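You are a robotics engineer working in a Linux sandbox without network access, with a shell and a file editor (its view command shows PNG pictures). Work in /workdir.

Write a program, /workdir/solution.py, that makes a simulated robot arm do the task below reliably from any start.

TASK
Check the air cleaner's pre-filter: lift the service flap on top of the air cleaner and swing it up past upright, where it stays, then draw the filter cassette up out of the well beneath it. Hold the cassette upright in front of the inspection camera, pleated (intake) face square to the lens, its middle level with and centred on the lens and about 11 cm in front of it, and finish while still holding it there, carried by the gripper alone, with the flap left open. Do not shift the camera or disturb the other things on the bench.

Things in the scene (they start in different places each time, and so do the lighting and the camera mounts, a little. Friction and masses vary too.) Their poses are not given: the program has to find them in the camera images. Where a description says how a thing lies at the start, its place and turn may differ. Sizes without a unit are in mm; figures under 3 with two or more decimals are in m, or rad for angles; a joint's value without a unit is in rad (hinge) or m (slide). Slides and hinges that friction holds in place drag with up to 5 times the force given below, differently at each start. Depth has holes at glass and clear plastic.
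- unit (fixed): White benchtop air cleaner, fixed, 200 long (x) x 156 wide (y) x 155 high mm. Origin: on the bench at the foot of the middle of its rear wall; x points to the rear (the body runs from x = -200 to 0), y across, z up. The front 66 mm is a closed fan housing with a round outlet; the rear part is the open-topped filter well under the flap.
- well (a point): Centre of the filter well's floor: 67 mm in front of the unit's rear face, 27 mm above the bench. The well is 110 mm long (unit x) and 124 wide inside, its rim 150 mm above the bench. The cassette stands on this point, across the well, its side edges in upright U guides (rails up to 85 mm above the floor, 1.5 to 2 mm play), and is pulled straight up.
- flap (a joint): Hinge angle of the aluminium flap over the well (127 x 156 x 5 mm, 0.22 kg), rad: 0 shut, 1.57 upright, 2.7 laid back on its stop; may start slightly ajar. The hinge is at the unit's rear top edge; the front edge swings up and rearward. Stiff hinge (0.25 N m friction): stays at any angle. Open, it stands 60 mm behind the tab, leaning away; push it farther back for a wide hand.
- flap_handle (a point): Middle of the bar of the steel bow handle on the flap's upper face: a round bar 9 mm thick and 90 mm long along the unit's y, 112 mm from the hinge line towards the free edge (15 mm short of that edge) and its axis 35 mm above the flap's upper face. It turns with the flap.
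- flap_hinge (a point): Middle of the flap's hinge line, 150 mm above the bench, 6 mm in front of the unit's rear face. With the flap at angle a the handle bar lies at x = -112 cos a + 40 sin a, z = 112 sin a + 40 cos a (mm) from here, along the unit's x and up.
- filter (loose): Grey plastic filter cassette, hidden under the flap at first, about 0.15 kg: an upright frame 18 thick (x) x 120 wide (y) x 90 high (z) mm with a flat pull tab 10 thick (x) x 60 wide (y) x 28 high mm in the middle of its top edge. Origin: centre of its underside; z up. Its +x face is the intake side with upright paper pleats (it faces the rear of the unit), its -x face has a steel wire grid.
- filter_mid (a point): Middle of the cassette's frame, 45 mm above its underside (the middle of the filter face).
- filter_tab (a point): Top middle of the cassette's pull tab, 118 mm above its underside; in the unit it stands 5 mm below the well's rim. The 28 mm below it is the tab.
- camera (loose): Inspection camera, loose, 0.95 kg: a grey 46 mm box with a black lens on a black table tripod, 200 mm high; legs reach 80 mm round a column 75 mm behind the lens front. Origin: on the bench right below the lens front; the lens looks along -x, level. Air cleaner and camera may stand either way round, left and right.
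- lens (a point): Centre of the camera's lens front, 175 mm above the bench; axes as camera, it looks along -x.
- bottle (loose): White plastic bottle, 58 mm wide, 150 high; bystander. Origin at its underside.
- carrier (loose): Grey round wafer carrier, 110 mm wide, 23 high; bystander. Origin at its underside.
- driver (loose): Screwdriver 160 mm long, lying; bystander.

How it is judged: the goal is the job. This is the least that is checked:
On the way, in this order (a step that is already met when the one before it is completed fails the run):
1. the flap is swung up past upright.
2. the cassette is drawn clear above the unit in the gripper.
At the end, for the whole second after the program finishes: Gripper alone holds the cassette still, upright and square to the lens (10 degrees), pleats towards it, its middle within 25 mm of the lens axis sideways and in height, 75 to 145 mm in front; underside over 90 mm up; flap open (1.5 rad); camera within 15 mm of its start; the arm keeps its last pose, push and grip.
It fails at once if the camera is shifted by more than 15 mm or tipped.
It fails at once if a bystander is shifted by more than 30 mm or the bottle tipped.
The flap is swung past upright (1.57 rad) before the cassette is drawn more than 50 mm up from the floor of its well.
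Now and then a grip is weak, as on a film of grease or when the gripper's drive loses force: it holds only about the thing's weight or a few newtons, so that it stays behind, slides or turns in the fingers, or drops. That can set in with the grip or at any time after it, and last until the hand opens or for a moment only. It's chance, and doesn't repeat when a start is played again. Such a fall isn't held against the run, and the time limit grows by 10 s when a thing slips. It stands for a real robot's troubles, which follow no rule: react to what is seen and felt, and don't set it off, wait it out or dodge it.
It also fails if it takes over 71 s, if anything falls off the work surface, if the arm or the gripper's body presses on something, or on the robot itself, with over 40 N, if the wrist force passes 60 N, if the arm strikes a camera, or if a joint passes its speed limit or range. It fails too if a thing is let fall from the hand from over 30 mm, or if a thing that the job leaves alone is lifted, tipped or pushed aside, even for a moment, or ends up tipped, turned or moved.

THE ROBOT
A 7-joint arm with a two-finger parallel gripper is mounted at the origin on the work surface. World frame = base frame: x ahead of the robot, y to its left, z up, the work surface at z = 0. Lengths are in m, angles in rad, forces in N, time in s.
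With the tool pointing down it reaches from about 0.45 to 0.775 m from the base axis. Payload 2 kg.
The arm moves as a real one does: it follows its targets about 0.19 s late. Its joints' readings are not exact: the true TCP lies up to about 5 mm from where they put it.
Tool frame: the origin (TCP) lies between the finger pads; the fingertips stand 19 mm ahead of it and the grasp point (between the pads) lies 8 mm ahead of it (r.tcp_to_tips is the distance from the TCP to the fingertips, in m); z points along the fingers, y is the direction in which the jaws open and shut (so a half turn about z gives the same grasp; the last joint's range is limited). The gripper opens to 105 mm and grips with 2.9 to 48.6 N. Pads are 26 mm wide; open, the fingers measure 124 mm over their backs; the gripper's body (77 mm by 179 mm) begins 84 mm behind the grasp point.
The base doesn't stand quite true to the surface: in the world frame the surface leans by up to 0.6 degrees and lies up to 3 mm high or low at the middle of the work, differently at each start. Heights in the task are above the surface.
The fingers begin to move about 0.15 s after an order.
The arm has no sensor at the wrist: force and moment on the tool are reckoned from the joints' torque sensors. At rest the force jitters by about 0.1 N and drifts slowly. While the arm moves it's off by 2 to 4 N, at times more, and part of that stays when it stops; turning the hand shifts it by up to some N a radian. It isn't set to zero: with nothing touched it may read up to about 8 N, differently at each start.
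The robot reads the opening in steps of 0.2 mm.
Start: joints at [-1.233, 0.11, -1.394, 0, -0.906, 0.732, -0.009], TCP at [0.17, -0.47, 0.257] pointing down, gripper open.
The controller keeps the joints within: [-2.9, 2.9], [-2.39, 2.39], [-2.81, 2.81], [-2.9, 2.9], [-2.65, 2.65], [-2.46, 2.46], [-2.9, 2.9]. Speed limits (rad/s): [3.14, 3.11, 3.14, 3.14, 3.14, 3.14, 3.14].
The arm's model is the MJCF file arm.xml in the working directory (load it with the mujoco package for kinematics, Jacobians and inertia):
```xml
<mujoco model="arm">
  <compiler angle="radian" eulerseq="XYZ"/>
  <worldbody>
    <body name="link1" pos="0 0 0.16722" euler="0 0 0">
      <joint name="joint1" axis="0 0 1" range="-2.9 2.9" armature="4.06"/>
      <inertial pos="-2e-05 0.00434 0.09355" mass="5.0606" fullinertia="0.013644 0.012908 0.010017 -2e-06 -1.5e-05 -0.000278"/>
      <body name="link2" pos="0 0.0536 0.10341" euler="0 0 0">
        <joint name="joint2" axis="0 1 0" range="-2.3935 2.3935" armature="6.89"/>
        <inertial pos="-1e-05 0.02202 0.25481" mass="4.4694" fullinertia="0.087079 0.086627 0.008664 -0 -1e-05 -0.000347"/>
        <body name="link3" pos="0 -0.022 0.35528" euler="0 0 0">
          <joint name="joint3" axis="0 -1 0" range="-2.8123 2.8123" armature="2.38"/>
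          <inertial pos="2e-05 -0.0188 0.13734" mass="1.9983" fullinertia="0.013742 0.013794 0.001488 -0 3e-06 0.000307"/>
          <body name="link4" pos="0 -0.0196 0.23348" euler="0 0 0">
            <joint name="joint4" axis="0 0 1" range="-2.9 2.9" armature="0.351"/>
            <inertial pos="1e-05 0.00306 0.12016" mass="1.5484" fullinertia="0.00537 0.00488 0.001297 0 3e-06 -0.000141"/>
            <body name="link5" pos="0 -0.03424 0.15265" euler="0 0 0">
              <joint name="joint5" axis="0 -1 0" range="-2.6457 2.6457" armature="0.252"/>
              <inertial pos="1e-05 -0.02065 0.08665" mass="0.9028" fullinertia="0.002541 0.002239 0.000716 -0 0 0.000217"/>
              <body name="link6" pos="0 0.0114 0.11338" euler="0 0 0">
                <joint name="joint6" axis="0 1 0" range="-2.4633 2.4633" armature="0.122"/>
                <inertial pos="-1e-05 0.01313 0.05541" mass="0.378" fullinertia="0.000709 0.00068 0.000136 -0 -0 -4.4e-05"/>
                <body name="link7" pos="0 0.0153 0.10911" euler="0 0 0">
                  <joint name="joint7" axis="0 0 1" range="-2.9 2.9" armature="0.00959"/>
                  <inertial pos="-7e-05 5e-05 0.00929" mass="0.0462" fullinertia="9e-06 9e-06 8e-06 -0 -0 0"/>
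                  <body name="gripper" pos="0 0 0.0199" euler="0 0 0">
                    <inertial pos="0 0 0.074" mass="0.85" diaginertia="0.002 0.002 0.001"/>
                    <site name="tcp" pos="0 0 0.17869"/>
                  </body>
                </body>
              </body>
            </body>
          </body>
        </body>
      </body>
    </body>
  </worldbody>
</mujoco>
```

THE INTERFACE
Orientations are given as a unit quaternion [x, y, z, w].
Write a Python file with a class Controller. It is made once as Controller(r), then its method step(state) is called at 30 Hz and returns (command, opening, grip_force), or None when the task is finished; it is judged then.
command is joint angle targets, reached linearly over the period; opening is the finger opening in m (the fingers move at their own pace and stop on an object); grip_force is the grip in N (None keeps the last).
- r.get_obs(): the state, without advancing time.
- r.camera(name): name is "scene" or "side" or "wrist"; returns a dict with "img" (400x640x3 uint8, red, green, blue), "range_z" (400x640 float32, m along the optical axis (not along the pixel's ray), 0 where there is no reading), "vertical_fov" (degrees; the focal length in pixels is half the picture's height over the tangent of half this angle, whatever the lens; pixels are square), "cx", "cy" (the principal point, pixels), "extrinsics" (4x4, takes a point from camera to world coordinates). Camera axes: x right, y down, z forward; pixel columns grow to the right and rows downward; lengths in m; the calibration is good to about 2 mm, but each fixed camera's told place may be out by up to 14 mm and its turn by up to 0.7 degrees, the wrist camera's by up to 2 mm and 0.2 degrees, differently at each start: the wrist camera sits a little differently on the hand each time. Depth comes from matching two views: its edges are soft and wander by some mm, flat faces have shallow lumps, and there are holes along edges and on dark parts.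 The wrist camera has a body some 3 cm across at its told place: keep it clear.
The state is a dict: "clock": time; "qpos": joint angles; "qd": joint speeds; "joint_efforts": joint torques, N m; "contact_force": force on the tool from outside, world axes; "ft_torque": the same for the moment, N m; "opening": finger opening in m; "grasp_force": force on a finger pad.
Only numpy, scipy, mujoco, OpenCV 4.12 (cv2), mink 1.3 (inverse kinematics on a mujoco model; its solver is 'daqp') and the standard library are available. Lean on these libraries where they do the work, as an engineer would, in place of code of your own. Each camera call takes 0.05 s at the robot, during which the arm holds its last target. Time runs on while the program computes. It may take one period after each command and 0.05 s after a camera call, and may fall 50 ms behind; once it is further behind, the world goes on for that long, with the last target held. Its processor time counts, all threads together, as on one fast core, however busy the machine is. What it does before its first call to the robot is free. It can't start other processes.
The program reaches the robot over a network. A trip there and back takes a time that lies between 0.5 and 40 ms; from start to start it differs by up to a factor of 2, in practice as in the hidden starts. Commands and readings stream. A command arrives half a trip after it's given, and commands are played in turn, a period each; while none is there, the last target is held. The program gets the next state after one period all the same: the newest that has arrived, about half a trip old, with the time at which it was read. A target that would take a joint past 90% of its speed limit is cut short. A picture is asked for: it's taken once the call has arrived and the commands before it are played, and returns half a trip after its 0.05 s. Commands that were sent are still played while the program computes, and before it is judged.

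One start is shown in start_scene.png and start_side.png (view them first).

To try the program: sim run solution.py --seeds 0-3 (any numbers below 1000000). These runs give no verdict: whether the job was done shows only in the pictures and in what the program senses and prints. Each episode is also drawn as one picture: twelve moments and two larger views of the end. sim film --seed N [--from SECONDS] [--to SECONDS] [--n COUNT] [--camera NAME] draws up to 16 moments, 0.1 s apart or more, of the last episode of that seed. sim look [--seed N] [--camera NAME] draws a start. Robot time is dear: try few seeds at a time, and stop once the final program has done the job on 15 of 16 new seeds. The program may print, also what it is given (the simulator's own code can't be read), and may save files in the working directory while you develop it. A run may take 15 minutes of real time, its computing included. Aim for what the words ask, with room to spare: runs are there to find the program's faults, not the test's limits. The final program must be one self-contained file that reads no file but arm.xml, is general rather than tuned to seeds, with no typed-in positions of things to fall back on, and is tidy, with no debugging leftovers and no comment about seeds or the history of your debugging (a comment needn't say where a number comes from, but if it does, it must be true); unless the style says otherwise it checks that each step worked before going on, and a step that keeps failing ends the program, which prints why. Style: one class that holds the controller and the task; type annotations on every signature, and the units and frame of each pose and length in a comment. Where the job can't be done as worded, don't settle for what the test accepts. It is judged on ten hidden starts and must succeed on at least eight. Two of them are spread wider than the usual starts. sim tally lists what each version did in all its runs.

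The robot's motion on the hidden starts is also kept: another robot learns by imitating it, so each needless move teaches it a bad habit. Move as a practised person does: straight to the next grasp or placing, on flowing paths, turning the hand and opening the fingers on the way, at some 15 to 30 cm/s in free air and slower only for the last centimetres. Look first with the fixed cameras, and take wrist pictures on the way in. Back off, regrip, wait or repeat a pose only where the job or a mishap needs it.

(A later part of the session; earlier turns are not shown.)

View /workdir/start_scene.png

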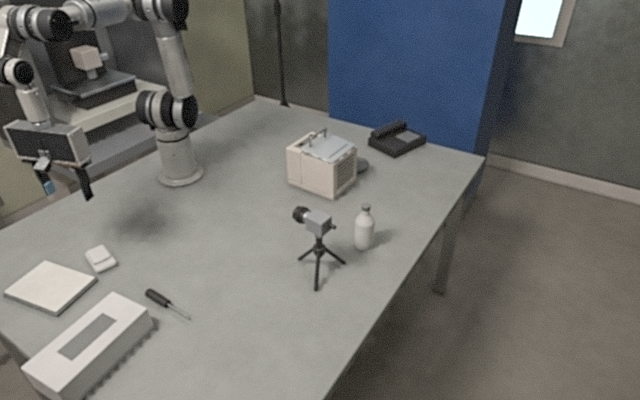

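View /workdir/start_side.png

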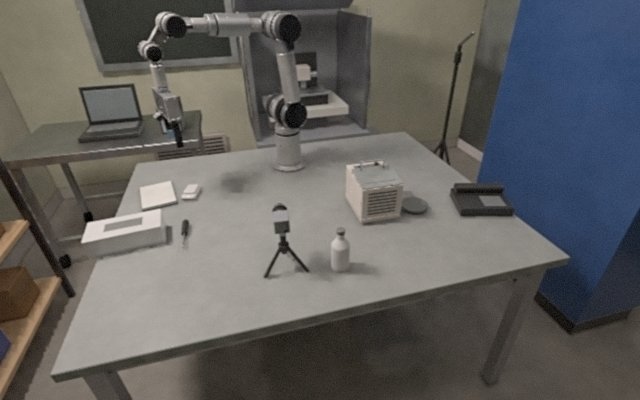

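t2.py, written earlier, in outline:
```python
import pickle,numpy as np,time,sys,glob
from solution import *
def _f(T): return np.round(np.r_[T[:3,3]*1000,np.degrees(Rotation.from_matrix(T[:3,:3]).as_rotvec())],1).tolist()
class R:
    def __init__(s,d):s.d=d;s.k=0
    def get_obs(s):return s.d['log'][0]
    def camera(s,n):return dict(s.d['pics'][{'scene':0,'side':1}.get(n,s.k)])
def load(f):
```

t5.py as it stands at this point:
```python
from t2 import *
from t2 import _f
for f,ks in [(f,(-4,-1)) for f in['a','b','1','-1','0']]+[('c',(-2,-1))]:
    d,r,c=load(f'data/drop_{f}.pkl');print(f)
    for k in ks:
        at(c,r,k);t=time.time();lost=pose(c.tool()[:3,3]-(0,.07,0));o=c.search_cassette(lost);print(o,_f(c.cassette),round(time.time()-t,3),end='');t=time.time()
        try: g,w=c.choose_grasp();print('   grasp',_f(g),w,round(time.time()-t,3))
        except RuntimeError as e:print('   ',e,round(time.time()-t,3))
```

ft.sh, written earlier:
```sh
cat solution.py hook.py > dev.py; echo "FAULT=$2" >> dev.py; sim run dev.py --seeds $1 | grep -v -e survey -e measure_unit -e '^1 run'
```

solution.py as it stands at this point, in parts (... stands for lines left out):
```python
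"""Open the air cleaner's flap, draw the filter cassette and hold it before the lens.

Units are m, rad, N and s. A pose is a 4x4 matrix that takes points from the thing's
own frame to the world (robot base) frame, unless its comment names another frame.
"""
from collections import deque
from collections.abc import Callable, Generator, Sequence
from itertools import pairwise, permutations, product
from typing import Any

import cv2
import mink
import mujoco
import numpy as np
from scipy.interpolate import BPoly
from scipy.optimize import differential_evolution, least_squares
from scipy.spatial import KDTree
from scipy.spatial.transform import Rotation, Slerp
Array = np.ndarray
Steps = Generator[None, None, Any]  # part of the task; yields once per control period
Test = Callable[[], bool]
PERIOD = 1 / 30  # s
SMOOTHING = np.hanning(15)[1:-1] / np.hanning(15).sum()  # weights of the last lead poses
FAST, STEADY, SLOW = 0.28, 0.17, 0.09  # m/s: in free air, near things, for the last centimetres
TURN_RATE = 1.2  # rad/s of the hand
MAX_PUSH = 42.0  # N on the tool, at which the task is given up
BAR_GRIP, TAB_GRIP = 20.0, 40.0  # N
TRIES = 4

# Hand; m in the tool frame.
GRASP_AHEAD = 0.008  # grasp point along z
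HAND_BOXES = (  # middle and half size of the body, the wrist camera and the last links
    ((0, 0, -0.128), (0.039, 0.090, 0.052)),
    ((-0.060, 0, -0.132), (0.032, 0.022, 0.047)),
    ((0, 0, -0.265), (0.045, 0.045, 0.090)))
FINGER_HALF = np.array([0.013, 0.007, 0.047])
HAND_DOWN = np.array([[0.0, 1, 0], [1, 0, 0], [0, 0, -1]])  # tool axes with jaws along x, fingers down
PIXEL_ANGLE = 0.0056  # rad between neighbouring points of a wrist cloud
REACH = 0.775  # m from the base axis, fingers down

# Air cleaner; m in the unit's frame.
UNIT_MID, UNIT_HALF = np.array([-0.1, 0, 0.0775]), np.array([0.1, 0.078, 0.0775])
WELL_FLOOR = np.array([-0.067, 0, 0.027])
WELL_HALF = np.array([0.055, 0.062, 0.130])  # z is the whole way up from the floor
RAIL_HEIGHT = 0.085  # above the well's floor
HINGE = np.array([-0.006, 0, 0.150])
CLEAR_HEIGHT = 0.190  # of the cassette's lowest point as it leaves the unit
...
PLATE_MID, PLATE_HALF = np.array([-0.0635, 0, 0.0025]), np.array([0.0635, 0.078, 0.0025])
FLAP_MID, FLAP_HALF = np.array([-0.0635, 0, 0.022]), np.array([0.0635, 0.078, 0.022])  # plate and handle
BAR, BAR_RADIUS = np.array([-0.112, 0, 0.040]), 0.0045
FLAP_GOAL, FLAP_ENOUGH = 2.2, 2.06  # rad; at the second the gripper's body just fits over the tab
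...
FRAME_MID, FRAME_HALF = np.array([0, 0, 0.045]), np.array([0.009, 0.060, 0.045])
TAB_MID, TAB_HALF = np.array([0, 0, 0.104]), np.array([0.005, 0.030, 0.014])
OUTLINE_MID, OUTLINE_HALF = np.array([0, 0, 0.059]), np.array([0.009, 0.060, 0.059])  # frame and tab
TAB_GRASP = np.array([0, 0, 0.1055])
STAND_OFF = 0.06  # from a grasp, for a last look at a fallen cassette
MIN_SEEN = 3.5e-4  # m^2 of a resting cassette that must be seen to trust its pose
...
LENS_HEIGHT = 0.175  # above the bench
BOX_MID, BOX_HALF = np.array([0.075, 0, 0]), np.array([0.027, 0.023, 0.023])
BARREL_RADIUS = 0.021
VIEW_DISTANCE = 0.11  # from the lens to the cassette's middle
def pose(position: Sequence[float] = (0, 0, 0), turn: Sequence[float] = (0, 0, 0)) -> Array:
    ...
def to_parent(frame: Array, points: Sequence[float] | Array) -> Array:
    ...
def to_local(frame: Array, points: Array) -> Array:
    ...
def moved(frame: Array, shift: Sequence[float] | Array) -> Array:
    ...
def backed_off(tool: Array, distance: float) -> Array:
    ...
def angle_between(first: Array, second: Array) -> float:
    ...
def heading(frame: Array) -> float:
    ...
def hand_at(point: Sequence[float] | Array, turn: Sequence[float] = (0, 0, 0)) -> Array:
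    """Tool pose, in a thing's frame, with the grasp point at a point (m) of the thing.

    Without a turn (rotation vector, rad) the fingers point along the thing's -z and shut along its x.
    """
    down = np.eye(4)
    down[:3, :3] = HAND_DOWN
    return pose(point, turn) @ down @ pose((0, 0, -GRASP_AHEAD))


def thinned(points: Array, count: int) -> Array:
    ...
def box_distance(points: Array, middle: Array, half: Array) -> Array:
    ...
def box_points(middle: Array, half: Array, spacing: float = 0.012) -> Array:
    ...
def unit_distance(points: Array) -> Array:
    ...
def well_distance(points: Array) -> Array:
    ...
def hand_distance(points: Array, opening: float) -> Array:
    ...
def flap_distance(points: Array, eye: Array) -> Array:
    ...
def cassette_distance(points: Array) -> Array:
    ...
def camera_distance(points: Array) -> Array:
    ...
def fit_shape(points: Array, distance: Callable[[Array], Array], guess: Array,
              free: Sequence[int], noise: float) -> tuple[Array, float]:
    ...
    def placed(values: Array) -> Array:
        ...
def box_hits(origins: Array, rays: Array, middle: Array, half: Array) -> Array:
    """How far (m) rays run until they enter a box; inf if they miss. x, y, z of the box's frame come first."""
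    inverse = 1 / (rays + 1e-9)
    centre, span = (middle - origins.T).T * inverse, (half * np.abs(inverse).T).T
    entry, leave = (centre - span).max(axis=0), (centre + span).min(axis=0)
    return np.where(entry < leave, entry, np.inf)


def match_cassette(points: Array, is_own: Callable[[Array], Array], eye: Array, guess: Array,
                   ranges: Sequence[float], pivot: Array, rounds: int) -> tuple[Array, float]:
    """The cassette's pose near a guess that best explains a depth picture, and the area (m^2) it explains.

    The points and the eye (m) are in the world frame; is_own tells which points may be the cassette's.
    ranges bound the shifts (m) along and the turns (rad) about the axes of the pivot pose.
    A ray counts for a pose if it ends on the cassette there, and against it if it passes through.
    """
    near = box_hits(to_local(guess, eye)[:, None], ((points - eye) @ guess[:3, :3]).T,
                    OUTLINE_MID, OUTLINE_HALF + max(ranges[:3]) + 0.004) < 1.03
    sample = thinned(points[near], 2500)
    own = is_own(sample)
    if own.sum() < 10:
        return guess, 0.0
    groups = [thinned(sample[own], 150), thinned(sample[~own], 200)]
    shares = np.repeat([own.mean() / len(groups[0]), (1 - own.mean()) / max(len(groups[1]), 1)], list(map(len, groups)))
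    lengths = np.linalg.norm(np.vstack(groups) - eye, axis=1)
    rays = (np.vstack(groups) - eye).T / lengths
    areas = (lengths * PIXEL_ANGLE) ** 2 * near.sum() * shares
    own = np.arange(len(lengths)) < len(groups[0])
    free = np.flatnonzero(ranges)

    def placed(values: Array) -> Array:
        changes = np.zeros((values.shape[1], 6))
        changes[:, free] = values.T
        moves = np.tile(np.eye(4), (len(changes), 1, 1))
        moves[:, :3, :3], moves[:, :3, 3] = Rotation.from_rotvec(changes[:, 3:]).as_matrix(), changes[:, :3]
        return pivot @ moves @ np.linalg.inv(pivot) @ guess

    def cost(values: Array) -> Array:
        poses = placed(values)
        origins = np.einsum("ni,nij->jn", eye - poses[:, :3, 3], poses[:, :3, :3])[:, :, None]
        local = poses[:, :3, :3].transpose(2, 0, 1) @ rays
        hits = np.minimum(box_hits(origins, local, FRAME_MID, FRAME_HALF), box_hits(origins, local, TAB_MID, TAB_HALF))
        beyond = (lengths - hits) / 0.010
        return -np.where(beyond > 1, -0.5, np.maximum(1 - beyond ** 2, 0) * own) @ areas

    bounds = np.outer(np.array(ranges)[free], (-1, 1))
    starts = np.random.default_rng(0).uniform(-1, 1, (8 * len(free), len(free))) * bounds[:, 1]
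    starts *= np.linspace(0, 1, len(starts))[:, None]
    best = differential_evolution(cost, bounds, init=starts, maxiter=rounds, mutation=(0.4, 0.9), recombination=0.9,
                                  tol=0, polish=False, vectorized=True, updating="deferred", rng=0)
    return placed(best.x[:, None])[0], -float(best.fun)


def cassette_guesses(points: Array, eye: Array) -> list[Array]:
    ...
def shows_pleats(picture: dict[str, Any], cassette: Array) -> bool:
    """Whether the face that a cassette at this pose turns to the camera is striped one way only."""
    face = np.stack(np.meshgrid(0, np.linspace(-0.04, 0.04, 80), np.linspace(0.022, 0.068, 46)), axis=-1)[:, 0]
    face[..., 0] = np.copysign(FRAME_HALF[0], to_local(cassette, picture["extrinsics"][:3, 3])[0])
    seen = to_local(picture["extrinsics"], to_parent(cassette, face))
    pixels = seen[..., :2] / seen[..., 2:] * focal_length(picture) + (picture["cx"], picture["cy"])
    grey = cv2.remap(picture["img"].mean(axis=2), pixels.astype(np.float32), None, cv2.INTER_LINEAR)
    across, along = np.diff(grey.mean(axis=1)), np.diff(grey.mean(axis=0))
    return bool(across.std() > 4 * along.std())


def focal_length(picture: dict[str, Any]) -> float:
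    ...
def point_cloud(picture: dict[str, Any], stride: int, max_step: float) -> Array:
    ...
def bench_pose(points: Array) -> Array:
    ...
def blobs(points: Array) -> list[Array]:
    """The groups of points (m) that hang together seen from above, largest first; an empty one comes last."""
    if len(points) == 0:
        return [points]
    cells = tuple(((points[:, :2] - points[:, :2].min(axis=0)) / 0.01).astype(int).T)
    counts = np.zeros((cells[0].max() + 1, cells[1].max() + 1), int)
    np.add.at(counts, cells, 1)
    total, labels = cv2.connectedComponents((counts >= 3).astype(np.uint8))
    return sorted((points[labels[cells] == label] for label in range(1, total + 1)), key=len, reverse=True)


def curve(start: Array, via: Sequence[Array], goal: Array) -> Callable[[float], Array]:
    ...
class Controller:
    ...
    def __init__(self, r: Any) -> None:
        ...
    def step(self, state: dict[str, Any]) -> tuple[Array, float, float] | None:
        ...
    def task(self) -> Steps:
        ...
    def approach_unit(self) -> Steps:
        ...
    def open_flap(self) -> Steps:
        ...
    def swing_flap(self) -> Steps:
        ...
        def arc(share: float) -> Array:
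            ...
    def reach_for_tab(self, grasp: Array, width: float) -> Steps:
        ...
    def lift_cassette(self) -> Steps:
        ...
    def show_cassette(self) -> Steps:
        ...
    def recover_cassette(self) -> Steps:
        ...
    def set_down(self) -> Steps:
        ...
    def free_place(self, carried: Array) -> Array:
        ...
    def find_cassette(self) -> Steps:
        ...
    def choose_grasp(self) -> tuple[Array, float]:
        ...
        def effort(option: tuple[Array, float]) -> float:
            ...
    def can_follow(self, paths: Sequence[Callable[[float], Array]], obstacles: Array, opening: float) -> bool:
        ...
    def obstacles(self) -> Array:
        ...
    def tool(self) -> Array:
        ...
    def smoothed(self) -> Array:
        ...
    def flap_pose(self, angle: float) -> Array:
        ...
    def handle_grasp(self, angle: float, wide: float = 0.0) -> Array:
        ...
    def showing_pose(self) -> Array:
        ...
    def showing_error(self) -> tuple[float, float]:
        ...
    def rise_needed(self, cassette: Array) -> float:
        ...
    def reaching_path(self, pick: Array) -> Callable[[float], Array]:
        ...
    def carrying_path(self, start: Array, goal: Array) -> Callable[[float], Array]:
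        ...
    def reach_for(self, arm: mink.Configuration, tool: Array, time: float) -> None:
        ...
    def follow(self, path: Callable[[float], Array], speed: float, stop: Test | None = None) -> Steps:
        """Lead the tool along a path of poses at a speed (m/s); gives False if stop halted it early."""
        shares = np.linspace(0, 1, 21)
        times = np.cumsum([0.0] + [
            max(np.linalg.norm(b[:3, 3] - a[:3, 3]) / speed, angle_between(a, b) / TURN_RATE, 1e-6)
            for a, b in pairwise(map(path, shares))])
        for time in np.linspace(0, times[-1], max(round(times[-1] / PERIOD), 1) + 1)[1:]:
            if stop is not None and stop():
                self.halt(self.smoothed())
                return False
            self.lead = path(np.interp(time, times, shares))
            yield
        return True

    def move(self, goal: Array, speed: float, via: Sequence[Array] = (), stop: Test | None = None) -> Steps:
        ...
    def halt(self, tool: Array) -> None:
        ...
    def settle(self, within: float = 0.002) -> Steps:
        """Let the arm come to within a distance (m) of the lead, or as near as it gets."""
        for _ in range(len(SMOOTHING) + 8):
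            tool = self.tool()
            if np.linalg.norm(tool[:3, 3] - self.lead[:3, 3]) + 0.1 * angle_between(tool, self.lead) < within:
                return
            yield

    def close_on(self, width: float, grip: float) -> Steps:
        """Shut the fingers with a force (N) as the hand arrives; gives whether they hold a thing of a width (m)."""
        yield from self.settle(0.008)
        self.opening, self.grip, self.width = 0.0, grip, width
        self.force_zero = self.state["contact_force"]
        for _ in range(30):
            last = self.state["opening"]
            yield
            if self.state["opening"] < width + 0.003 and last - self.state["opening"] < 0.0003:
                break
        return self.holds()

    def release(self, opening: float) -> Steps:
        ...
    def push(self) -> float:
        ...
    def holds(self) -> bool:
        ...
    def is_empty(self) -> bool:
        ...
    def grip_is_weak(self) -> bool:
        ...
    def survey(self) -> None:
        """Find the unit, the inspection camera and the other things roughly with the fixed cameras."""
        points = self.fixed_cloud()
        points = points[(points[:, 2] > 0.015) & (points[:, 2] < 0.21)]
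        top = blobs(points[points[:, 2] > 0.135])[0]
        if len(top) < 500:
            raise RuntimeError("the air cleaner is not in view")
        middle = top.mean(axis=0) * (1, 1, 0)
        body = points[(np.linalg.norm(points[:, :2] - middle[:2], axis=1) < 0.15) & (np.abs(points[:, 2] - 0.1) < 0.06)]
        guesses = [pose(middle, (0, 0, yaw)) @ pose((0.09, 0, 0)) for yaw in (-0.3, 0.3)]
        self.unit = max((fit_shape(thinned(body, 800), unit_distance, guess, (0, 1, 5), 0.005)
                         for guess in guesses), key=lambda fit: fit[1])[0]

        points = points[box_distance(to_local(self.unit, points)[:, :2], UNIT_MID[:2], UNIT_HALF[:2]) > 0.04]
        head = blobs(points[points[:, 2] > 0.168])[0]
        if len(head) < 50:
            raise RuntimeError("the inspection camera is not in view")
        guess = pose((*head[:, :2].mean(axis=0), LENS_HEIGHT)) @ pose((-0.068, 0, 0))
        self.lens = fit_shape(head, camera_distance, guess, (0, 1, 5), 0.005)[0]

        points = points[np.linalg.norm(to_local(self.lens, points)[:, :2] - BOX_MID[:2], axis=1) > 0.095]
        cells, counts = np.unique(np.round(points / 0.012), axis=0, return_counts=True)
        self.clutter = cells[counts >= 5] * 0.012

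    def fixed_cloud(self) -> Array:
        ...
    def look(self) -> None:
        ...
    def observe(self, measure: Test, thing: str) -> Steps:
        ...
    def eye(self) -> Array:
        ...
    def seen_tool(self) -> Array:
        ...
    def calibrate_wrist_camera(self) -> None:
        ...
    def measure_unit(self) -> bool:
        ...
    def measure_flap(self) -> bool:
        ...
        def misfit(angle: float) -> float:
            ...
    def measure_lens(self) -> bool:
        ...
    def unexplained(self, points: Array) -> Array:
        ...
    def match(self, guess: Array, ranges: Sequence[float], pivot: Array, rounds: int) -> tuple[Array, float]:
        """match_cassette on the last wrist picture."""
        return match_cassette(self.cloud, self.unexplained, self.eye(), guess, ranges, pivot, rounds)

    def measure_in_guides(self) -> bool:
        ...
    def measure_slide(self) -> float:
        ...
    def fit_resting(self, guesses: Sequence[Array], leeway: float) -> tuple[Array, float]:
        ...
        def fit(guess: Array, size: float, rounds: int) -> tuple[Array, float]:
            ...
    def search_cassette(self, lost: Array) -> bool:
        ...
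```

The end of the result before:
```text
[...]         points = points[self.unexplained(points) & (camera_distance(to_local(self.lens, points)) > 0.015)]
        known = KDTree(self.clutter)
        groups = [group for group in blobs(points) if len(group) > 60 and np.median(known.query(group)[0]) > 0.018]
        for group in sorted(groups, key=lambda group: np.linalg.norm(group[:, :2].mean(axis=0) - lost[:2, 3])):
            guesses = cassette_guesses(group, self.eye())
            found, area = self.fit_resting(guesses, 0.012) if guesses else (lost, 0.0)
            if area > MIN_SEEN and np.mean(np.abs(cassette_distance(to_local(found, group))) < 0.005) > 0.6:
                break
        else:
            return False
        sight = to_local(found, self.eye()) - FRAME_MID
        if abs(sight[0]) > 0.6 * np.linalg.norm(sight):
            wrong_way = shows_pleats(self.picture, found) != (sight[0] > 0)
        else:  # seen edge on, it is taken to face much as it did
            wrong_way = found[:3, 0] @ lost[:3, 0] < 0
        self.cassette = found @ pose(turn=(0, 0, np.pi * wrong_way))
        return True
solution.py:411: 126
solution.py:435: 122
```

```bash
cd /workdir; sed -n 300,670p solution.py
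```

```bash
cd /workdir; sh ft.sh 28 "('open',lambda s,p:s.width>.0095 and p[2]>.215,.3)"; sh ft.sh 29 None; cat > sp.py <<'E'
import pickle,sys,numpy as np,cv2
from solution import *
d=pickle.load(open(sys.argv[1],'rb'));L=d['log'];t=np.array([l['clock'] for l in L]);P=np.array([l['tool'][:3,3] for l in L]);v=np.linalg.norm(np.diff(P,axis=0),axis=1)/np.maximum(np.diff(t),1e-3)
im=np.full((800,1400,3),255,np.uint8)
for g in range(5):cv2.line(im,(0,390-g*90),(1400,390-g*90),(200,)*3)
for g in range(14):cv2.line(im,(g*100,0),(g*100,400),(220,)*3)
cv2.polylines(im,[np.c_[t[1:]*100,390-v*900].astype(np.int32)],0,(255,0,0),2);cv2.polylines(im,[np.c_[t*100,390-np.array([l['opening'] for l in L])*2000].astype(np.int32)],0,(0,150,0))
cv2.polylines(im,[np.c_[t*100,390-np.array([np.linalg.norm(l['contact_force']-L[0]['contact_force']) for l in L])*9].astype(np.int32)],0,(0,0,255))
Q=to_local(d['unit'],P);cv2.polylines(im,[np.c_[500+Q[:,0]*1500,950-Q[:,2]*1500].astype(np.int32)],0,(0,0,0));cv2.polylines(im,[np.c_[1050+P[:,1]*700,950-Q[:,2]*1500].astype(np.int32)],0,(0,0,0))
cv2.imwrite('pics/a.png',im);print(sorted(round(l['cpu'],3) for l in L)[-8:])
E
python sp.py $(ls -t data/run_* | head -1)
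```

View /workdir/pics/a.png

```text
        return [points]
    cells = tuple(((points[:, :2] - points[:, :2].min(axis=0)) / 0.01).astype(int).T)
    counts = np.zeros((cells[0].max() + 1, cells[1].max() + 1), int)
    np.add.at(counts, cells, 1)
    total, labels = cv2.connectedComponents((counts >= 3).astype(np.uint8))
    return sorted((points[labels[cells] == label] for label in range(1, total + 1)), key=len, reverse=True)


def curve(start: Array, via: Sequence[Array], goal: Array) -> Callable[[float], Array]:
    """Bezier path of poses from start (at 0) to goal (at 1), drawn towards the via points (m, world frame)."""
    spline = BPoly(np.array([start[:3, 3], *via, goal[:3, 3]])[:, None], [0, 1])
    turn = Slerp([0, 1], Rotation.from_matrix([start[:3, :3], goal[:3, :3]]))
    return lambda share: pose(spline(share), turn(share).as_rotvec())


class Controller:
    """Runs the task as a generator that moves a lead pose; the arm follows the lead, smoothed."""

    def __init__(self, r: Any) -> None:
        self.robot = r
        self.model = mujoco.MjModel.from_xml_path("arm.xml")
        self.tool_task = mink.FrameTask("tcp", "site", 1.0, 0.3, lm_damping=1e-3)
        self.posture_task = mink.PostureTask(self.model, cost=[0, 0, 0, 0.02, 0.003, 0.003, 0])
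        self.limits = [mink.ConfigurationLimit(self.model, min_distance_from_limits=0.05),
                       mink.VelocityLimit(self.model, {f"joint{i}": 2.4 for i in range(1, 8)})]
        self.state = r.get_obs()
        self.target = mink.Configuration(self.model, self.state["qpos"])  # joints as commanded
        self.actual = mink.Configuration(self.model, self.state["qpos"])  # joints as read
        self.posture_task.set_target(self.state["qpos"])

        self.lead = self.tool()  # tool pose that the arm is led towards
        self.trail = deque([self.lead] * len(SMOOTHING), maxlen=len(SMOOTHING))  # last lead poses
        self.opening, self.grip = self.state["opening"], BAR_GRIP  # m and N, as commanded
        self.width = 0.0  # m between the fingers when they hold what they were shut on
        self.weak_periods = 0  # for how long the pads have pressed well under the commanded grip
        self.force_zero = self.state["contact_force"]  # N, world frame: reading with nothing touched

        self.picture: dict[str, Any] = {}  # the last wrist picture
        self.cloud = np.empty((0, 3))  # m, world frame: points on the surfaces in it
        self.bench = np.eye(4)  # pose of the bench top in it
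        self.eye_mount = np.eye(4)  # pose of the wrist camera in the tool frame
        self.eye_error = 0.0  # m along the tool's y by which the wrist camera sees things off

        self.unit = np.eye(4)  # pose of the air cleaner
        self.flap_angle = 0.0  # rad
        self.lens = np.eye(4)  # pose of the lens front
        self.clutter = np.empty((0, 3))  # m, world frame: points on the other things on the bench
        self.cassette = np.eye(4)  # pose of the cassette where it was last known to be
        self.held = np.eye(4)  # pose of the gripped cassette in the tool frame
        self.steps = self.task()

    def step(self, state: dict[str, Any]) -> tuple[Array, float, float] | None:
        """Advance the task by a period; gives joint targets (rad), opening (m) and grip (N)."""
        self.state = state
        self.actual.update(state["qpos"])
        self.weak_periods = self.weak_periods + 1 if state["grasp_force"] < 0.6 * self.grip else 0
        try:
            if self.push() > MAX_PUSH:
                raise RuntimeError("the hand has run into something")
            next(self.steps)
        except StopIteration:
            return None
        except RuntimeError as failure:
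            print(f"Gave up at {state['clock']:.1f} s: {failure}.")
            return None
        self.trail.append(self.lead)
        self.reach_for(self.target, self.smoothed(), PERIOD)
        return self.target.q, self.opening, self.grip

    # ---- The task ----

    def task(self) -> Steps:
        """The whole job. A step that fails for good raises RuntimeError with the reason."""
        self.survey()
        self.calibrate_wrist_camera()
        yield from self.approach_unit()
        yield from self.open_flap()
        if not self.measure_in_guides():
            yield from self.observe(self.measure_in_guides, "the cassette in the well")
        yield from self.reach_for_tab(hand_at(TAB_GRASP), 2 * TAB_HALF[0])
        for _ in range(TRIES):
            if (yield from self.lift_cassette()) and (yield from self.show_cassette()):
                distance, angle = self.showing_error()
                print(f"Done at {self.state['clock']:.1f} s: flap at {self.flap_angle:.2f} rad, cassette "
                      f"{1000 * distance:.0f} mm and {np.degrees(angle):.1f} degrees from its place before the lens.")
                return
            print(f"No sure hold of the cassette at {self.state['clock']:.1f} s; taking it again.")
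            yield from self.recover_cassette()
        raise RuntimeError("the cassette keeps slipping")

    def approach_unit(self) -> Steps:
        """Travel to above the handle and measure the unit on the way in."""
        self.opening = 0.04
        handle = self.handle_grasp(0.0)
        top = handle[:3, 3] + (0, 0, 0.13)
        yield from self.move(moved(handle, (0, 0, 0.085)), FAST, via=[(self.lead[:3, 3] + top) / 2 + (0, 0, 0.04), top])
        yield from self.move(moved(handle, (0, 0, 0.065)), STEADY)
        rough = self.unit
        yield from self.observe(self.measure_unit, "the air cleaner")
        # The fixed cameras misplace the other things much as they misplace the unit.
        error = to_parent(self.unit, UNIT_MID) - to_parent(rough, UNIT_MID)
        self.lens, self.clutter = moved(self.lens, error), self.clutter + error

    def open_flap(self) -> Steps:
        """Swing the flap back by its handle; ends on the way down to the well."""
        for _ in range(TRIES):
            swung = yield from self.swing_flap()
            yield from self.release(0.018)
            yield from self.move(backed_off(self.lead, 0.055), STEADY)
            if swung:
                over_well = self.unit @ hand_at((WELL_FLOOR[0], 0, 0.22))
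                yield from self.move(over_well, FAST, via=[self.lead[:3, 3] + (0, 0, 0.055), over_well[:3, 3] + (0, 0, 0.11)])
            else:
                yield from self.settle(0.01)
            yield from self.observe(self.measure_flap, "the flap")
            if swung and self.flap_angle > FLAP_ENOUGH:
                return
            print(f"The flap stayed at {self.flap_angle:.2f} rad; taking the handle again.")
            self.halt(self.smoothed())
            self.opening = 0.022  # narrow enough to pass between bar and flap
            above = backed_off(self.handle_grasp(self.flap_angle), 0.07)
            yield from self.move(above, STEADY, via=[self.lead[:3, 3] + (0, 0, 0.06 if swung else 0.01)])
        raise RuntimeError("the flap could not be swung open")

    def swing_flap(self) -> Steps:
        """Grip the bar and swing it; gives whether it stayed in the fingers and moved freely."""
        start = self.flap_angle
        handle = self.handle_grasp(start)
        yield from self.move(backed_off(handle, 0.03), STEADY)
        yield from self.move(handle, SLOW)
        if not (yield from self.close_on(2 * BAR_RADIUS, BAR_GRIP)):
            return False

        def arc(share: float) -> Array:
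            # The lead runs a little wide because the lagging arm cuts the curve.
            return self.handle_grasp(start + share * (FLAP_GOAL - start), wide=0.002 * min(1, 8 * share, 8 * (1 - share)))

        return (yield from self.follow(arc, STEADY, stop=lambda: not self.holds() or self.push() > 0.85 * MAX_PUSH))

    def reach_for_tab(self, grasp: Array, width: float) -> Steps:
        """Go the last stretch to a grasp (tool pose in the cassette's frame) across a width (m)."""
        self.opening, self.width, self.held = width + 0.02, width, np.linalg.inv(grasp)
        goal = self.cassette @ grasp
        if np.linalg.norm(goal[:3, 3] - self.lead[:3, 3]) > 0.035:
            yield from self.move(backed_off(goal, 0.025), STEADY)
        yield from self.move(goal, SLOW)

    def lift_cassette(self) -> Steps:
        """Grip the tab and draw the cassette straight up; gives whether the grip held."""
        if not (yield from self.close_on(self.width, TAB_GRIP)):
            yield from self.release(self.width + 0.02)
            return False
        start, rise = self.lead, self.rise_needed(self.cassette)
        for height, speed in ((0.015, SLOW), (0.65 * rise, STEADY)):
            if not (yield from self.move(moved(start, (0, 0, height)), speed, stop=self.grip_is_weak)):
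                return False
        self.look()
        if 0.006 < self.measure_slide() < np.inf:  # a leaning grasp may hide it
            return False
        return (yield from self.move(moved(start, (0, 0, rise)), STEADY, stop=self.grip_is_weak))

    def show_cassette(self) -> Steps:
        """Carry the cassette to the lens, correcting by what is seen; gives whether the grip held."""
        near = moved(self.showing_pose(), (0, 0, 0.03))
        if not ((yield from self.follow(self.carrying_path(self.lead, near), FAST, stop=self.grip_is_weak))
                and (yield from self.move(moved(near, (0, 0, -0.02)), SLOW, stop=self.grip_is_weak))):
            return False
        self.look()
        self.measure_lens()
        if self.measure_slide() > 0.011:
            return False
        for _ in range(TRIES):
            yield from self.move(self.showing_pose(), SLOW)
            yield from self.settle()
            self.look()
            self.measure_lens()
            if self.measure_slide() > 0.0045 or not self.holds() or self.weak_periods > 0:
                return False
            distance, angle = self.showing_error()
            if distance < 0.009 and angle < 0.075:
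                return True
        raise RuntimeError("the cassette could not be lined up with the lens")

    # ---- Mishaps with the cassette ----

    def recover_cassette(self) -> Steps:
        """Put the cassette down if it is still held, find it, and bring the fingers round its tab again."""
        self.halt(self.smoothed())
        yield from self.settle(0.005)
        at_rest = self.opening > 0 or (not self.is_empty() and (yield from self.set_down()))
        if not at_rest:
            self.cassette = self.tool() @ self.held
        yield from self.release(self.width + 0.02)
        self.look()
        if self.measure_in_guides():
            yield from self.reach_for_tab(hand_at(TAB_GRASP), 2 * TAB_HALF[0])
            return
        if at_rest:
            yield from self.move(backed_off(self.lead, STAND_OFF), STEADY)
        else:
            yield from self.find_cassette()
        grasp, width = self.choose_grasp()
        self.opening = width + 0.02
        yield from self.follow(self.reaching_path(self.cassette @ grasp), FAST)
        yield from self.settle(0.015)
        self.look()
        found, area = self.fit_resting([self.cassette], 0.008)
        if area > MIN_SEEN:
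            self.cassette = found
        yield from self.reach_for_tab(grasp, width)

    def set_down(self) -> Steps:
        """Lower the weakly held cassette to where it came from or onto the bench; gives False if it drops."""
        self.look()
        self.measure_slide()
        carried = self.lead @ self.held
        offset = carried[:3, 3] - self.cassette[:3, 3]
        legs = []
        if np.linalg.norm(offset[:2]) < 0.012 and offset[2] < RAIL_HEIGHT:
            goal = moved(self.lead, (0, 0, -offset[2]))
        else:
            goal = self.free_place(carried) @ np.linalg.inv(self.held)
            if np.linalg.norm(goal[:2, 3] - self.lead[:2, 3]) > 0.03:
                high = self.lead[2, 3] + self.rise_needed(carried)
                legs = [(moved(tool, (0, 0, high - tool[2, 3])), FAST) for tool in (self.lead, goal)]
        # Slowly at the end: were it to drop now, the shut fingers would come down on its tab.
        legs += [(moved(goal, (0, 0, np.clip(self.lead[2, 3] - goal[2, 3], 0, 0.045))), STEADY), (goal, SLOW / 2)]
        for tool, speed in legs:
            yield from self.move(tool, speed, stop=self.is_empty)
        for _ in SMOOTHING:
            if self.is_empty():
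                self.halt(moved(self.tool(), (0, 0, 0.005)))
                return False
            yield
        self.cassette = self.lead @ self.held
        return True

    def free_place(self, carried: Array) -> Array:
        """Pose for the cassette to stand on the bench, at the spot with room round it that is nearest its pose."""
        spots = box_points(carried[:3, 3] * (1, 1, 0), np.array([0.12, 0.24, 0]), 0.02)
        room = KDTree(self.obstacles()[:, :2]).query(spots[:, :2])[0]
        spots = spots[(room > 0.085) & (np.abs(np.hypot(spots[:, 0], spots[:, 1]) - 0.55) < 0.13)]
        if len(spots) == 0:
            raise RuntimeError("there is no room to put the slipping cassette down")
        spot = spots[np.linalg.norm(spots - carried[:3, 3], axis=1).argmin()]
        return self.bench @ pose(spot, (0, 0, heading(carried)))

    def find_cassette(self) -> Steps:
        """Look down on where the cassette was lost, and further round if need be, until it is seen."""
        lost = self.cassette
        for sideways, height in ((0.06, 0.31), (0.18, 0.34), (-0.09, 0.34)):
            view = pose((*lost[:2, 3], height), (0, 0, heading(self.lens))) @ hand_at((0, sideways, 0))
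            yield from self.move(view, FAST, via=[np.append(self.lead[:2, 3], height)] * 2)
            yield from self.settle(0.005)
            self.look()
            self.measure_lens()
            if self.measure_in_guides() or self.search_cassette(lost):
                return
        raise RuntimeError("the fallen cassette is not to be seen")

    def choose_grasp(self) -> tuple[Array, float]:
        """A grasp on the tab (tool pose in the cassette's frame) and its width (m), from which the job can be done.

        The tab is pinched across its faces or, where it lies flat, across its ends. The hand shares any
        lean between picking up and showing.
        """
        options = []
        for lean in np.radians([0, 25, -25, 45, -45, 60, -60, 75, -75]):
            for flip in (0, np.pi):
                pinch = hand_at(TAB_GRASP + (0, 0, 0.004 if lean else 0), (lean, 0, 0))
                options.append((pinch @ pose(turn=(0, 0, flip)), 2 * TAB_HALF[0]))
                across = hand_at((0.0095 * np.sign(lean), 0, 0.109), (0, lean, 0))
                options.append((across @ pose(turn=(0, 0, flip + np.pi / 2)), 2 * TAB_HALF[1]))

        def effort(option: tuple[Array, float]) -> float:
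            pick, show = self.cassette @ option[0], self.lens @ option[0]
            return (np.arccos(-pick[2, 2]) ** 2 + np.arccos(-show[2, 2].clip(-1, 1)) ** 2
                    + 0.1 * angle_between(self.lead, pick) + 4 * option[1])

        obstacles = self.obstacles()
        for grasp, width in sorted(options, key=effort):
            self.held = np.linalg.inv(grasp)
            pick = self.cassette @ grasp
            lifted = moved(pick, (0, 0, self.rise_needed(self.cassette)))
            paths = (self.reaching_path(pick), curve(backed_off(pick, STAND_OFF), [], pick),
                     curve(pick, [], lifted), self.carrying_path(lifted, self.showing_pose()))
            if pick[2, 2] < -0.45 and self.can_follow(paths, obstacles, width + 0.02):
                return grasp, width
        raise RuntimeError("the cassette lies where the hand cannot take its tab")

    def can_follow(self, paths: Sequence[Callable[[float], Array]], obstacles: Array, opening: float) -> bool:
        """Whether arm and hand (opened to a width, m) can run the paths clear of the obstacles (m, world frame)."""
        poses = [path(share) for path in paths for share in np.linspace(0.1, 1, 10)]
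        if any(hand_distance(to_local(tool, obstacles), opening).min() < 0.002 for tool in poses):
            return False
        arm, tree = mink.Configuration(self.model, self.target.q), KDTree(obstacles)
        for tool in poses:
            self.reach_for(arm, tool, 0.2)
            self.reach_for(arm, tool, 0.2)
            joints = arm.data.xpos[3:7]
            if (np.linalg.norm(self.tool_task.compute_error(arm)) > 0.01 or np.abs(arm.q[4:6]).max() > 2.05
                    or min(tree.query(joints)[0].min(), joints[:, 2].min()) < 0.09):
                return False
        return True

    def obstacles(self) -> Array:
        """Points (m, world frame) on everything that stands on the bench, but for the cassette."""
        body = box_points(UNIT_MID, UNIT_HALF)
        flap = box_points(FLAP_MID, FLAP_HALF)
        head = box_points(np.array([0.051, 0, 0]), np.array([0.051, 0.025, 0.025]))
        legs = [box_points(np.array([0.075, 0, -LENS_HEIGHT + height]), np.array([radius, radius, 0.01]), 0.025)
                for height, radius in ((0.01, 0.07), (0.05, 0.045), (0.09, 0.02), (0.13, 0.015))]
        return np.vstack([to_parent(self.unit, body[well_distance(body) > 0]),
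                          to_parent(self.flap_pose(self.flap_angle), flap),
                          to_parent(self.lens, np.vstack([head, *legs])), self.clutter])

    # ---- Poses and paths ----

    def tool(self) -> Array:
        """Tool pose by the joints' readings."""
        return self.actual.get_transform_frame_to_world("tcp", "site").as_matrix()

    def smoothed(self) -> Array:
        """Tool pose to command: the weighted mean of the last lead poses."""
        mean = np.tensordot(SMOOTHING, np.array(self.trail), axes=1)
        return pose(mean[:3, 3], Rotation.from_matrix(mean[:3, :3]).as_rotvec())

    def flap_pose(self, angle: float) -> Array:
        """Pose of the flap at a hinge angle (rad)."""
        return self.unit @ pose(HINGE, (0, angle, 0))

    def handle_grasp(self, angle: float, wide: float = 0.0) -> Array:
        """Tool pose on the bar at a hinge angle (rad), or wide (m) of it, away from the hinge.

        The hand leans with the flap as far as its reach allows, which keeps the finger off the flap's edge.
        The turning bar rolls down the pad that pushes it, so it is taken deep and allowed to roll.
        """
        farthest = to_parent(self.flap_pose(FLAP_GOAL), BAR)
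        lean = np.clip((REACH - np.hypot(*farthest[:2])) / 0.3, 0, 0.15) * angle / FLAP_GOAL
        bar = to_parent(pose(HINGE, (0, angle, 0)), BAR * (1 + wide / np.linalg.norm(BAR)))
        return backed_off(self.unit @ hand_at(bar, (0, lean, 0)), 0.002 - BAR_RADIUS * (FLAP_GOAL - angle))

    def showing_pose(self) -> Array:
        """Tool pose that puts the held cassette before the lens."""
        return self.lens @ pose(-FRAME_MID - (VIEW_DISTANCE, 0, 0)) @ np.linalg.inv(self.held)

    def showing_error(self) -> tuple[float, float]:
        """Distance (m) and angle (rad) of the held cassette's middle from where it should be."""
        middle, goal = self.tool() @ self.held @ pose(FRAME_MID), self.lens @ pose((-VIEW_DISTANCE, 0, 0))
        return float(np.linalg.norm(middle[:3, 3] - goal[:3, 3])), angle_between(middle, goal)

    def rise_needed(self, cassette: Array) -> float:
        """Height (m) by which to lift the cassette from a pose before carrying it: over the unit if that is near."""
        corners = to_local(self.unit, to_parent(cassette, box_points(FRAME_MID, FRAME_HALF, 1.0)))
        beside = box_distance(corners[:, :2], UNIT_MID[:2], UNIT_HALF[:2]).min() < 0.06
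        lens_side = corners[:, 1].mean() * to_local(self.unit, self.lens[:3, 3])[1] > 0
        return max((CLEAR_HEIGHT if beside or not lens_side else 0.13) - corners[:, 2].min(), 0.0)

    def reaching_path(self, pick: Array) -> Callable[[float], Array]:
        """Path from the lead, over the things on the bench, to just short of a tool pose."""
        before = backed_off(pick, STAND_OFF)
        return curve(self.lead, [np.append(before[:2, 3], max(self.lead[2, 3], before[2, 3]))] * 2, before)

    def carrying_path(self, start: Array, goal: Array) -> Callable[[float], Array]:
        """Path between tool poses that keeps its height until near the goal and passes in front of the flap."""
        here, there = to_local(self.unit, np.array([start[:3, 3], goal[:3, 3]]))
        height = max(here[2], there[2])
        leave = (min(here[0], (2 * here[0] + there[0]) / 3), (2 * here[1] + there[1]) / 3, height + 0.012)
        return curve(start, to_parent(self.unit, np.array([leave, (*there[:2], height)])), goal)

    # ---- Motion ----
```

```text
seed 28: ran (17.79 s)
  peaks (forces smoothed over 0.04 s; joint_speed as a share of its limit): {'wrist_N': 19.43, 'joint_speed': 0.45}
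  printed:
    3.26 measure_flap 1.0 0.01
    7.81 measure_flap 1.0 2.14
    7.81 measure_in_guides 1.0 [563.2, 246.5, 26.6, -0.0, 0.2, -17.0]
    9.93 measure_slide 0.0019 [0.0, 0.0, 0.0, 0.0, 0.0, 0.0]
    FAULT at 10.1833 [-0.067 -0.     0.219]
    No sure hold of the cassette at 10.4 s; taking it again.
    10.68 measure_in_guides 1.0 [563.2, 246.5, 26.6, -0.0, 0.2, -17.0]
    13.07 measure_slide 0.0022 [0.0, 2.1, -0.5, -0.3, 0.0, 0.0]
    15.68 measure_lens 1.0 [481.1, -253.6, 174.0, 0.0, 0.0, 16.0]
    15.68 measure_slide 0.0005 [0.0, 2.1, -0.5, -0.3, 0.0, 0.0]
    16.43 measure_lens 1.0 [481.9, -253.7, 174.1, 0.0, 0.0, 15.0]
    16.43 measure_slide 0.0013 [0.0, 2.1, -0.5, -0.3, 0.0, 0.0]
    Done at 16.4 s: flap at 2.14 rad, cassette 2 mm and 0.9 degrees from its place before the lens.
    data/run_627_227.pkl
seed 28 drawn, picture: /workdir/pics/film_53_28.png
seed 29: ran (13.85 s)
  peaks (forces smoothed over 0.04 s; joint_speed as a share of its limit): {'wrist_N': 19.5, 'joint_speed': 0.41}
  printed:
    2.99 measure_flap 1.0 0.11
    7.47 measure_flap 1.0 2.135
    7.47 measure_in_guides 1.0 [514.4, 210.5, 25.0, -0.5, 0.3, -8.6]
    9.59 measure_slide 0.0025 [-0.0, 0.1, -2.2, 0.7, -0.0, 0.0]
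    11.82 measure_lens 1.0 [600.4, -237.7, 176.3, 0.0, 0.0, -3.4]
    11.82 measure_slide 0.0006 [-0.0, 0.1, -2.2, 0.7, -0.0, 0.0]
    12.50 measure_lens 1.0 [600.7, -237.2, 176.5, 0.0, 0.0, -4.6]
    12.50 measure_slide 0.0007 [-0.0, 0.1, -2.2, 0.7, -0.0, 0.0]
    Done at 12.5 s: flap at 2.14 rad, cassette 2 mm and 1.1 degrees from its place before the lens.
    data/run_581_200.pkl
seed 29 drawn, picture: /workdir/pics/film_54_29.png
[0.003, 0.004, 0.027, 0.032, 0.035, 0.036, 0.049, 0.11]
```

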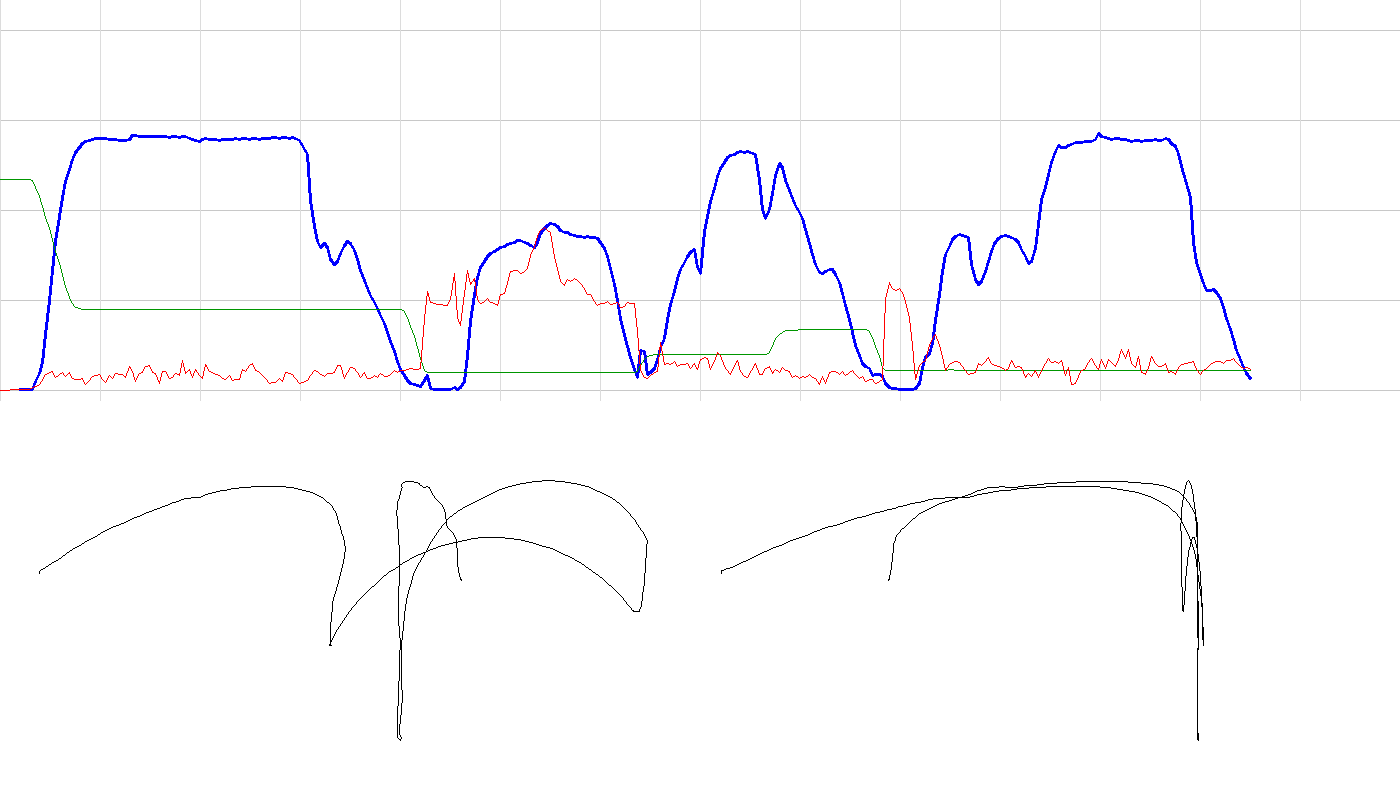

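```bash
cd /workdir; python - <<'E'
s=open('solution.py').read()
def rep(a,b):
    global s
    assert a in s,a
    s=s.replace(a,b)
rep('''        self.tool_task =''','''        self.model.joint("joint3").range[1] = -0.08  # rad; keeps the elbow up at full stretch
        self.tool_task =''')
rep('''            yield from self.settle()
            self.look()
            self.measure_lens()
            if self.measure_slide() > 0.0045''','''            yield from self.come_to_rest()
            self.look()
            self.measure_lens()
            if self.measure_slide() > 0.0045''')
rep('''    def close_on(''','''    def come_to_rest(self) -> Steps:
        """Let the arm arrive at the lead and stand still."""
        yield from self.settle()
        for _ in range(12):
            if np.abs(self.state["qd"]).max() < 0.01:
                return
            yield

    def close_on(''')
rep('''        for _ in range(TRIES):
            if (yield from self.lift_cassette())''','''        for attempt in range(TRIES):
            if attempt:
                print(f"No sure hold of the cassette at {self.state['clock']:.1f} s; taking it again.")
                yield from self.recover_cassette()
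            if (yield from self.lift_cassette())''')
rep('''                return
            print(f"No sure hold of the cassette at {self.state['clock']:.1f} s; taking it again.")
            yield from self.recover_cassette()
''','''                return
''')
rep('''                yield from self.move(over_well, FAST, via=[self.lead[:3, 3] + (0, 0, 0.055), over_well[:3, 3] + (0, 0, 0.11)])''','''                over_edge = [self.lead[:3, 3] + (0, 0, 0.055), over_well[:3, 3] + (0, 0, 0.11)]
                yield from self.move(over_well, FAST, via=over_edge)''')
rep('''            return self.handle_grasp(start + share * (FLAP_GOAL - start), wide=0.002 * min(1, 8 * share, 8 * (1 - share)))''','''            wide = 0.002 * min(1, 8 * share, 8 * (1 - share))
            return self.handle_grasp(start + share * (FLAP_GOAL - start), wide)''')
rep('''            return (np.arccos(-pick[2, 2]) ** 2 + np.arccos(-show[2, 2].clip(-1, 1)) ** 2
                    + 0.1 * angle_between(self.lead, pick) + 4 * option[1])''','''            leans = np.arccos(np.clip([-pick[2, 2], -show[2, 2]], -1, 1))
            return leans @ leans + 0.1 * angle_between(self.lead, pick) + 4 * option[1]''')
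rep('''    down = np.eye(4)
    down[:3, :3] = HAND_DOWN
    return pose(point, turn) @ down @ pose((0, 0, -GRASP_AHEAD))''','''    return backed_off(pose(point, turn) @ HAND_DOWN, GRASP_AHEAD)''')
rep('''np.array([[0.0, 1, 0], [1, 0, 0], [0, 0, -1]])  # tool axes with jaws along x, fingers down''','''np.array([[0.0, 1, 0, 0], [1, 0, 0, 0], [0, 0, -1, 0], [0, 0, 0, 1]])  # jaws along x, fingers down''')
rep("FINGER_HALF = np.array([0.013, 0.007, 0.047])","FINGER_HALF = np.array([0.013, 0.007, 0.047])  # half size of a finger")
rep("# Air cleaner; m in the unit's frame.","# Air cleaner; m in the unit's frame. Here and below, MID and HALF are a box's middle and half size.")
rep("largest first; an empty one comes last.","largest first; never an empty list.")
rep('''"""How far (m) rays run until they enter a box; inf if they miss. x, y, z of the box's frame come first."""''','''"""How far (m) rays run until they enter a box, inf if they miss; axis 0 holds x, y, z of the box's frame."""''')
rep('''        """match_cassette on the last wrist picture."""''','''        """The cassette's pose near a guess in the last wrist picture and the area seen (m^2); see match_cassette."""''')
rep('''"""Lead the tool along a path of poses at a speed (m/s); gives False if stop halted it early."""
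        shares''','''"""Lead the tool along a path of poses at a speed (m/s); gives False if stop halted it early."""
        shares''')
rep('''        guesses = [pose(middle, (0, 0, yaw))''','''        # The unit's rear and the camera's back are taken to face away from the robot.
        guesses = [pose(middle, (0, 0, yaw))''')
rep('''"""The whole job. A step that fails for good raises RuntimeError with the reason."""''','''"""The whole job. A step that fails for good raises RuntimeError with the reason."""''')
rep('''unless its comment names another frame.
''','''unless its comment names another frame.
Offsets and tolerances written into the code are in these units too: lengths in m, along
the axes of the frame whose pose or points they are applied to.
''')
rep('''    own = is_own(sample)
    if own.sum() < 10:
        return guess, 0.0
    groups = [thinned(sample[own], 150), thinned(sample[~own], 200)]
    shares = np.repeat([own.mean() / len(groups[0]), (1 - own.mean()) / max(len(groups[1]), 1)], list(map(len, groups)))
    lengths = np.linalg.norm(np.vstack(groups) - eye, axis=1)
    rays = (np.vstack(groups) - eye).T / lengths
    areas = (lengths * PIXEL_ANGLE) ** 2 * near.sum() * shares
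    own = np.arange(len(lengths)) < len(groups[0])
''','''    marks = is_own(sample)
    if marks.sum() < 10:
        return guess, 0.0
    # The two kinds of ray are thinned apart, and each ray kept stands for the area of those left out.
    inside, outside = thinned(sample[marks], 150), thinned(sample[~marks], 200)
    rays = np.vstack([inside, outside]) - eye
    lengths = np.linalg.norm(rays, axis=1)
    rays = rays.T / lengths
    own = np.arange(len(lengths)) < len(inside)
    shares = np.where(own, marks.mean() / len(inside), (1 - marks.mean()) / max(len(outside), 1))
    areas = (lengths * PIXEL_ANGLE) ** 2 * near.sum() * shares
''')
open('solution.py','w').write(s)
E
cat > t6.py <<'E'
from t2 import *
d,r,c0=load('data/run_581_200.pkl')
for u,l in(((.66,.26,.3),(.7,-.35,.5)),((.68,.28,.3),(.48,-.1,-.5)),((.66,-.3,-.45),(.52,.37,-.5)),((.53,.15,-.5),(.72,-.15,-.5)),((.62,.32,-.5),(.45,-.35,.5))):
    c=Controller(r);c.unit=pose((*u[:2],0),(0,0,u[2]));c.lens=pose((*l[:2],.175),(0,0,l[2]));c.cassette=c.unit@pose(WELL_FLOOR);c.held=np.linalg.inv(hand_at(TAB_GRASP))
    def g():
        yield from c.move(c.handle_grasp(0),FAST)
        yield from c.follow(lambda s:c.handle_grasp(s*FLAP_GOAL),STEADY)
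        for i in range(8):yield
        yield from c.move(backed_off(c.lead,.055),STEADY)
        o=c.unit@hand_at((WELL_FLOOR[0],0,.22));yield from c.move(o,FAST,[c.lead[:3,3]+(0,0,.055),o[:3,3]+(0,0,.11)])
        yield from c.move(c.cassette@hand_at(TAB_GRASP),STEADY);yield from c.move(moved(c.lead,(0,0,.163)),STEADY)
        yield from c.follow(c.carrying_path(c.lead,moved(c.showing_pose(),(0,0,.03))),FAST);yield from c.move(c.showing_pose(),SLOW)
        for i in range(15):yield
    Q=[];E=[];C=[];ob=c.unit;c.flap_angle=2.1;c.clutter=np.empty((0,3));O=c.obstacles();O=O[O[:,2]>.03]
    for _ in g():
        c.trail.append(c.lead);c.reach_for(c.target,c.smoothed(),PERIOD);Q.append(c.target.q);E.append(c.tool_task.compute_error(c.target));T=c.smoothed()@c.held
        C.append(cassette_distance(to_local(T,O)).min() if T[2,3]>.175 and len(Q)>200 and abs(to_local(c.unit,T[:3,3])[1])>.005 or T[2,3]>.12 and abs(to_local(c.unit,T[:3,3])[1])>.1 and len(Q)>200 else 1)
    Q=np.array(Q);E=np.array(E);print('r %.3f'%np.hypot(*to_parent(c.flap_pose(2.2),BAR)[:2]),'err mm %.1f rad %.3f'%(np.linalg.norm(E[:,:3],axis=1).max()*1000,np.linalg.norm(E[:,3:],axis=1).max()),(abs(np.diff(Q,axis=0)).max(0)*30).round(1),abs(Q).max(0).round(1),'clear',round(min(C),3))
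E
python t6.py; sed -i 's/    return bool(across.std() > 4/    print(across.std()\/along.std());return bool(across.std() > 4/' solution.py; python t5.py | cut -c1-60; sed -i 's/print(across.std()\/along.std());//' solution.py; awk 'length>120' solution.py; grep -n "print(" solution.py
```

```text
r 0.801 err mm 3.4 rad 0.011 [0.7 1.8 2.4 0.  1.6 2.2 0.8] [1.2 1.1 1.8 0.  1.  1.9 1.7] clear 0.026
r 0.827 err mm 15.6 rad 0.051 [0.7 1.8 2.4 0.  2.1 2.4 0.8] [1.2 1.2 1.8 0.  1.  1.9 1.9] clear 0.03
r 0.817 err mm 10.8 rad 0.035 [0.6 1.8 2.4 0.  1.9 2.4 1.1] [1.2 1.2 1.5 0.  0.9 1.9 2.8] clear 0.017
r 0.620 err mm 0.0 rad 0.000 [0.9 0.7 1.  0.1 0.3 0.6 1.2] [1.2 0.6 1.9 0.1 1.  1.  2.5] clear -0.009
r 0.753 err mm 0.3 rad 0.001 [0.8 0.8 1.1 0.1 1.  1.2 1.1] [1.2 1.  1.9 0.1 1.1 1.4 2.7] clear 0.026
a
True [502.3, -39.8, 0.5, 0.6, 2.1, 0.1] 0.309   grasp [0.0, 
True [502.9, -39.7, 0.4, 0.5, 0.1, -0.6] 0.33   grasp [0.0, 
b
True [505.8, 28.7, -0.8, 0.4, -0.7, 6.1] 0.308   grasp [0.0,
True [504.3, 29.7, -0.9, 0.4, -0.1, 6.3] 0.33   grasp [0.0, 
1
1.1114103320489133
True [466.6, -22.1, 8.3, -13.5, 89.0, 14.1] 0.209    the cas
1.1101856759617086
True [467.9, -22.3, 8.3, -12.6, 89.4, 13.5] 0.214    the cas
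-1
49.88054279088506
True [466.1, -8.0, 8.2, 8.4, -88.0, 8.1] 0.211   grasp [16.4
29.53020955672519
True [467.2, -6.7, 8.3, 9.6, -88.2, 9.0] 0.208   grasp [16.4
0
True [507.5, -134.5, 58.8, -89.4, -1.9, 5.6] 0.323   grasp [
True [507.0, -131.7, 59.1, -90.0, -2.6, 4.3] 0.342   grasp [
c
True [514.2, 89.4, -1.8, 0.5, 1.5, -6.0] 0.319   grasp [0.0,
True [512.0, 89.1, -2.0, 0.8, 1.0, -5.5] 0.304   grasp [0.0,
366:            print(f"Gave up at {state['clock']:.1f} s: {failure}.")
385:                print(f"No sure hold of the cassette at {self.state['clock']:.1f} s; taking it again.")
389:                print(f"Done at {self.state['clock']:.1f} s: flap at {self.flap_angle:.2f} rad, cassette "
422:            print(f"The flap stayed at {self.flap_angle:.2f} rad; taking the handle again.")
```

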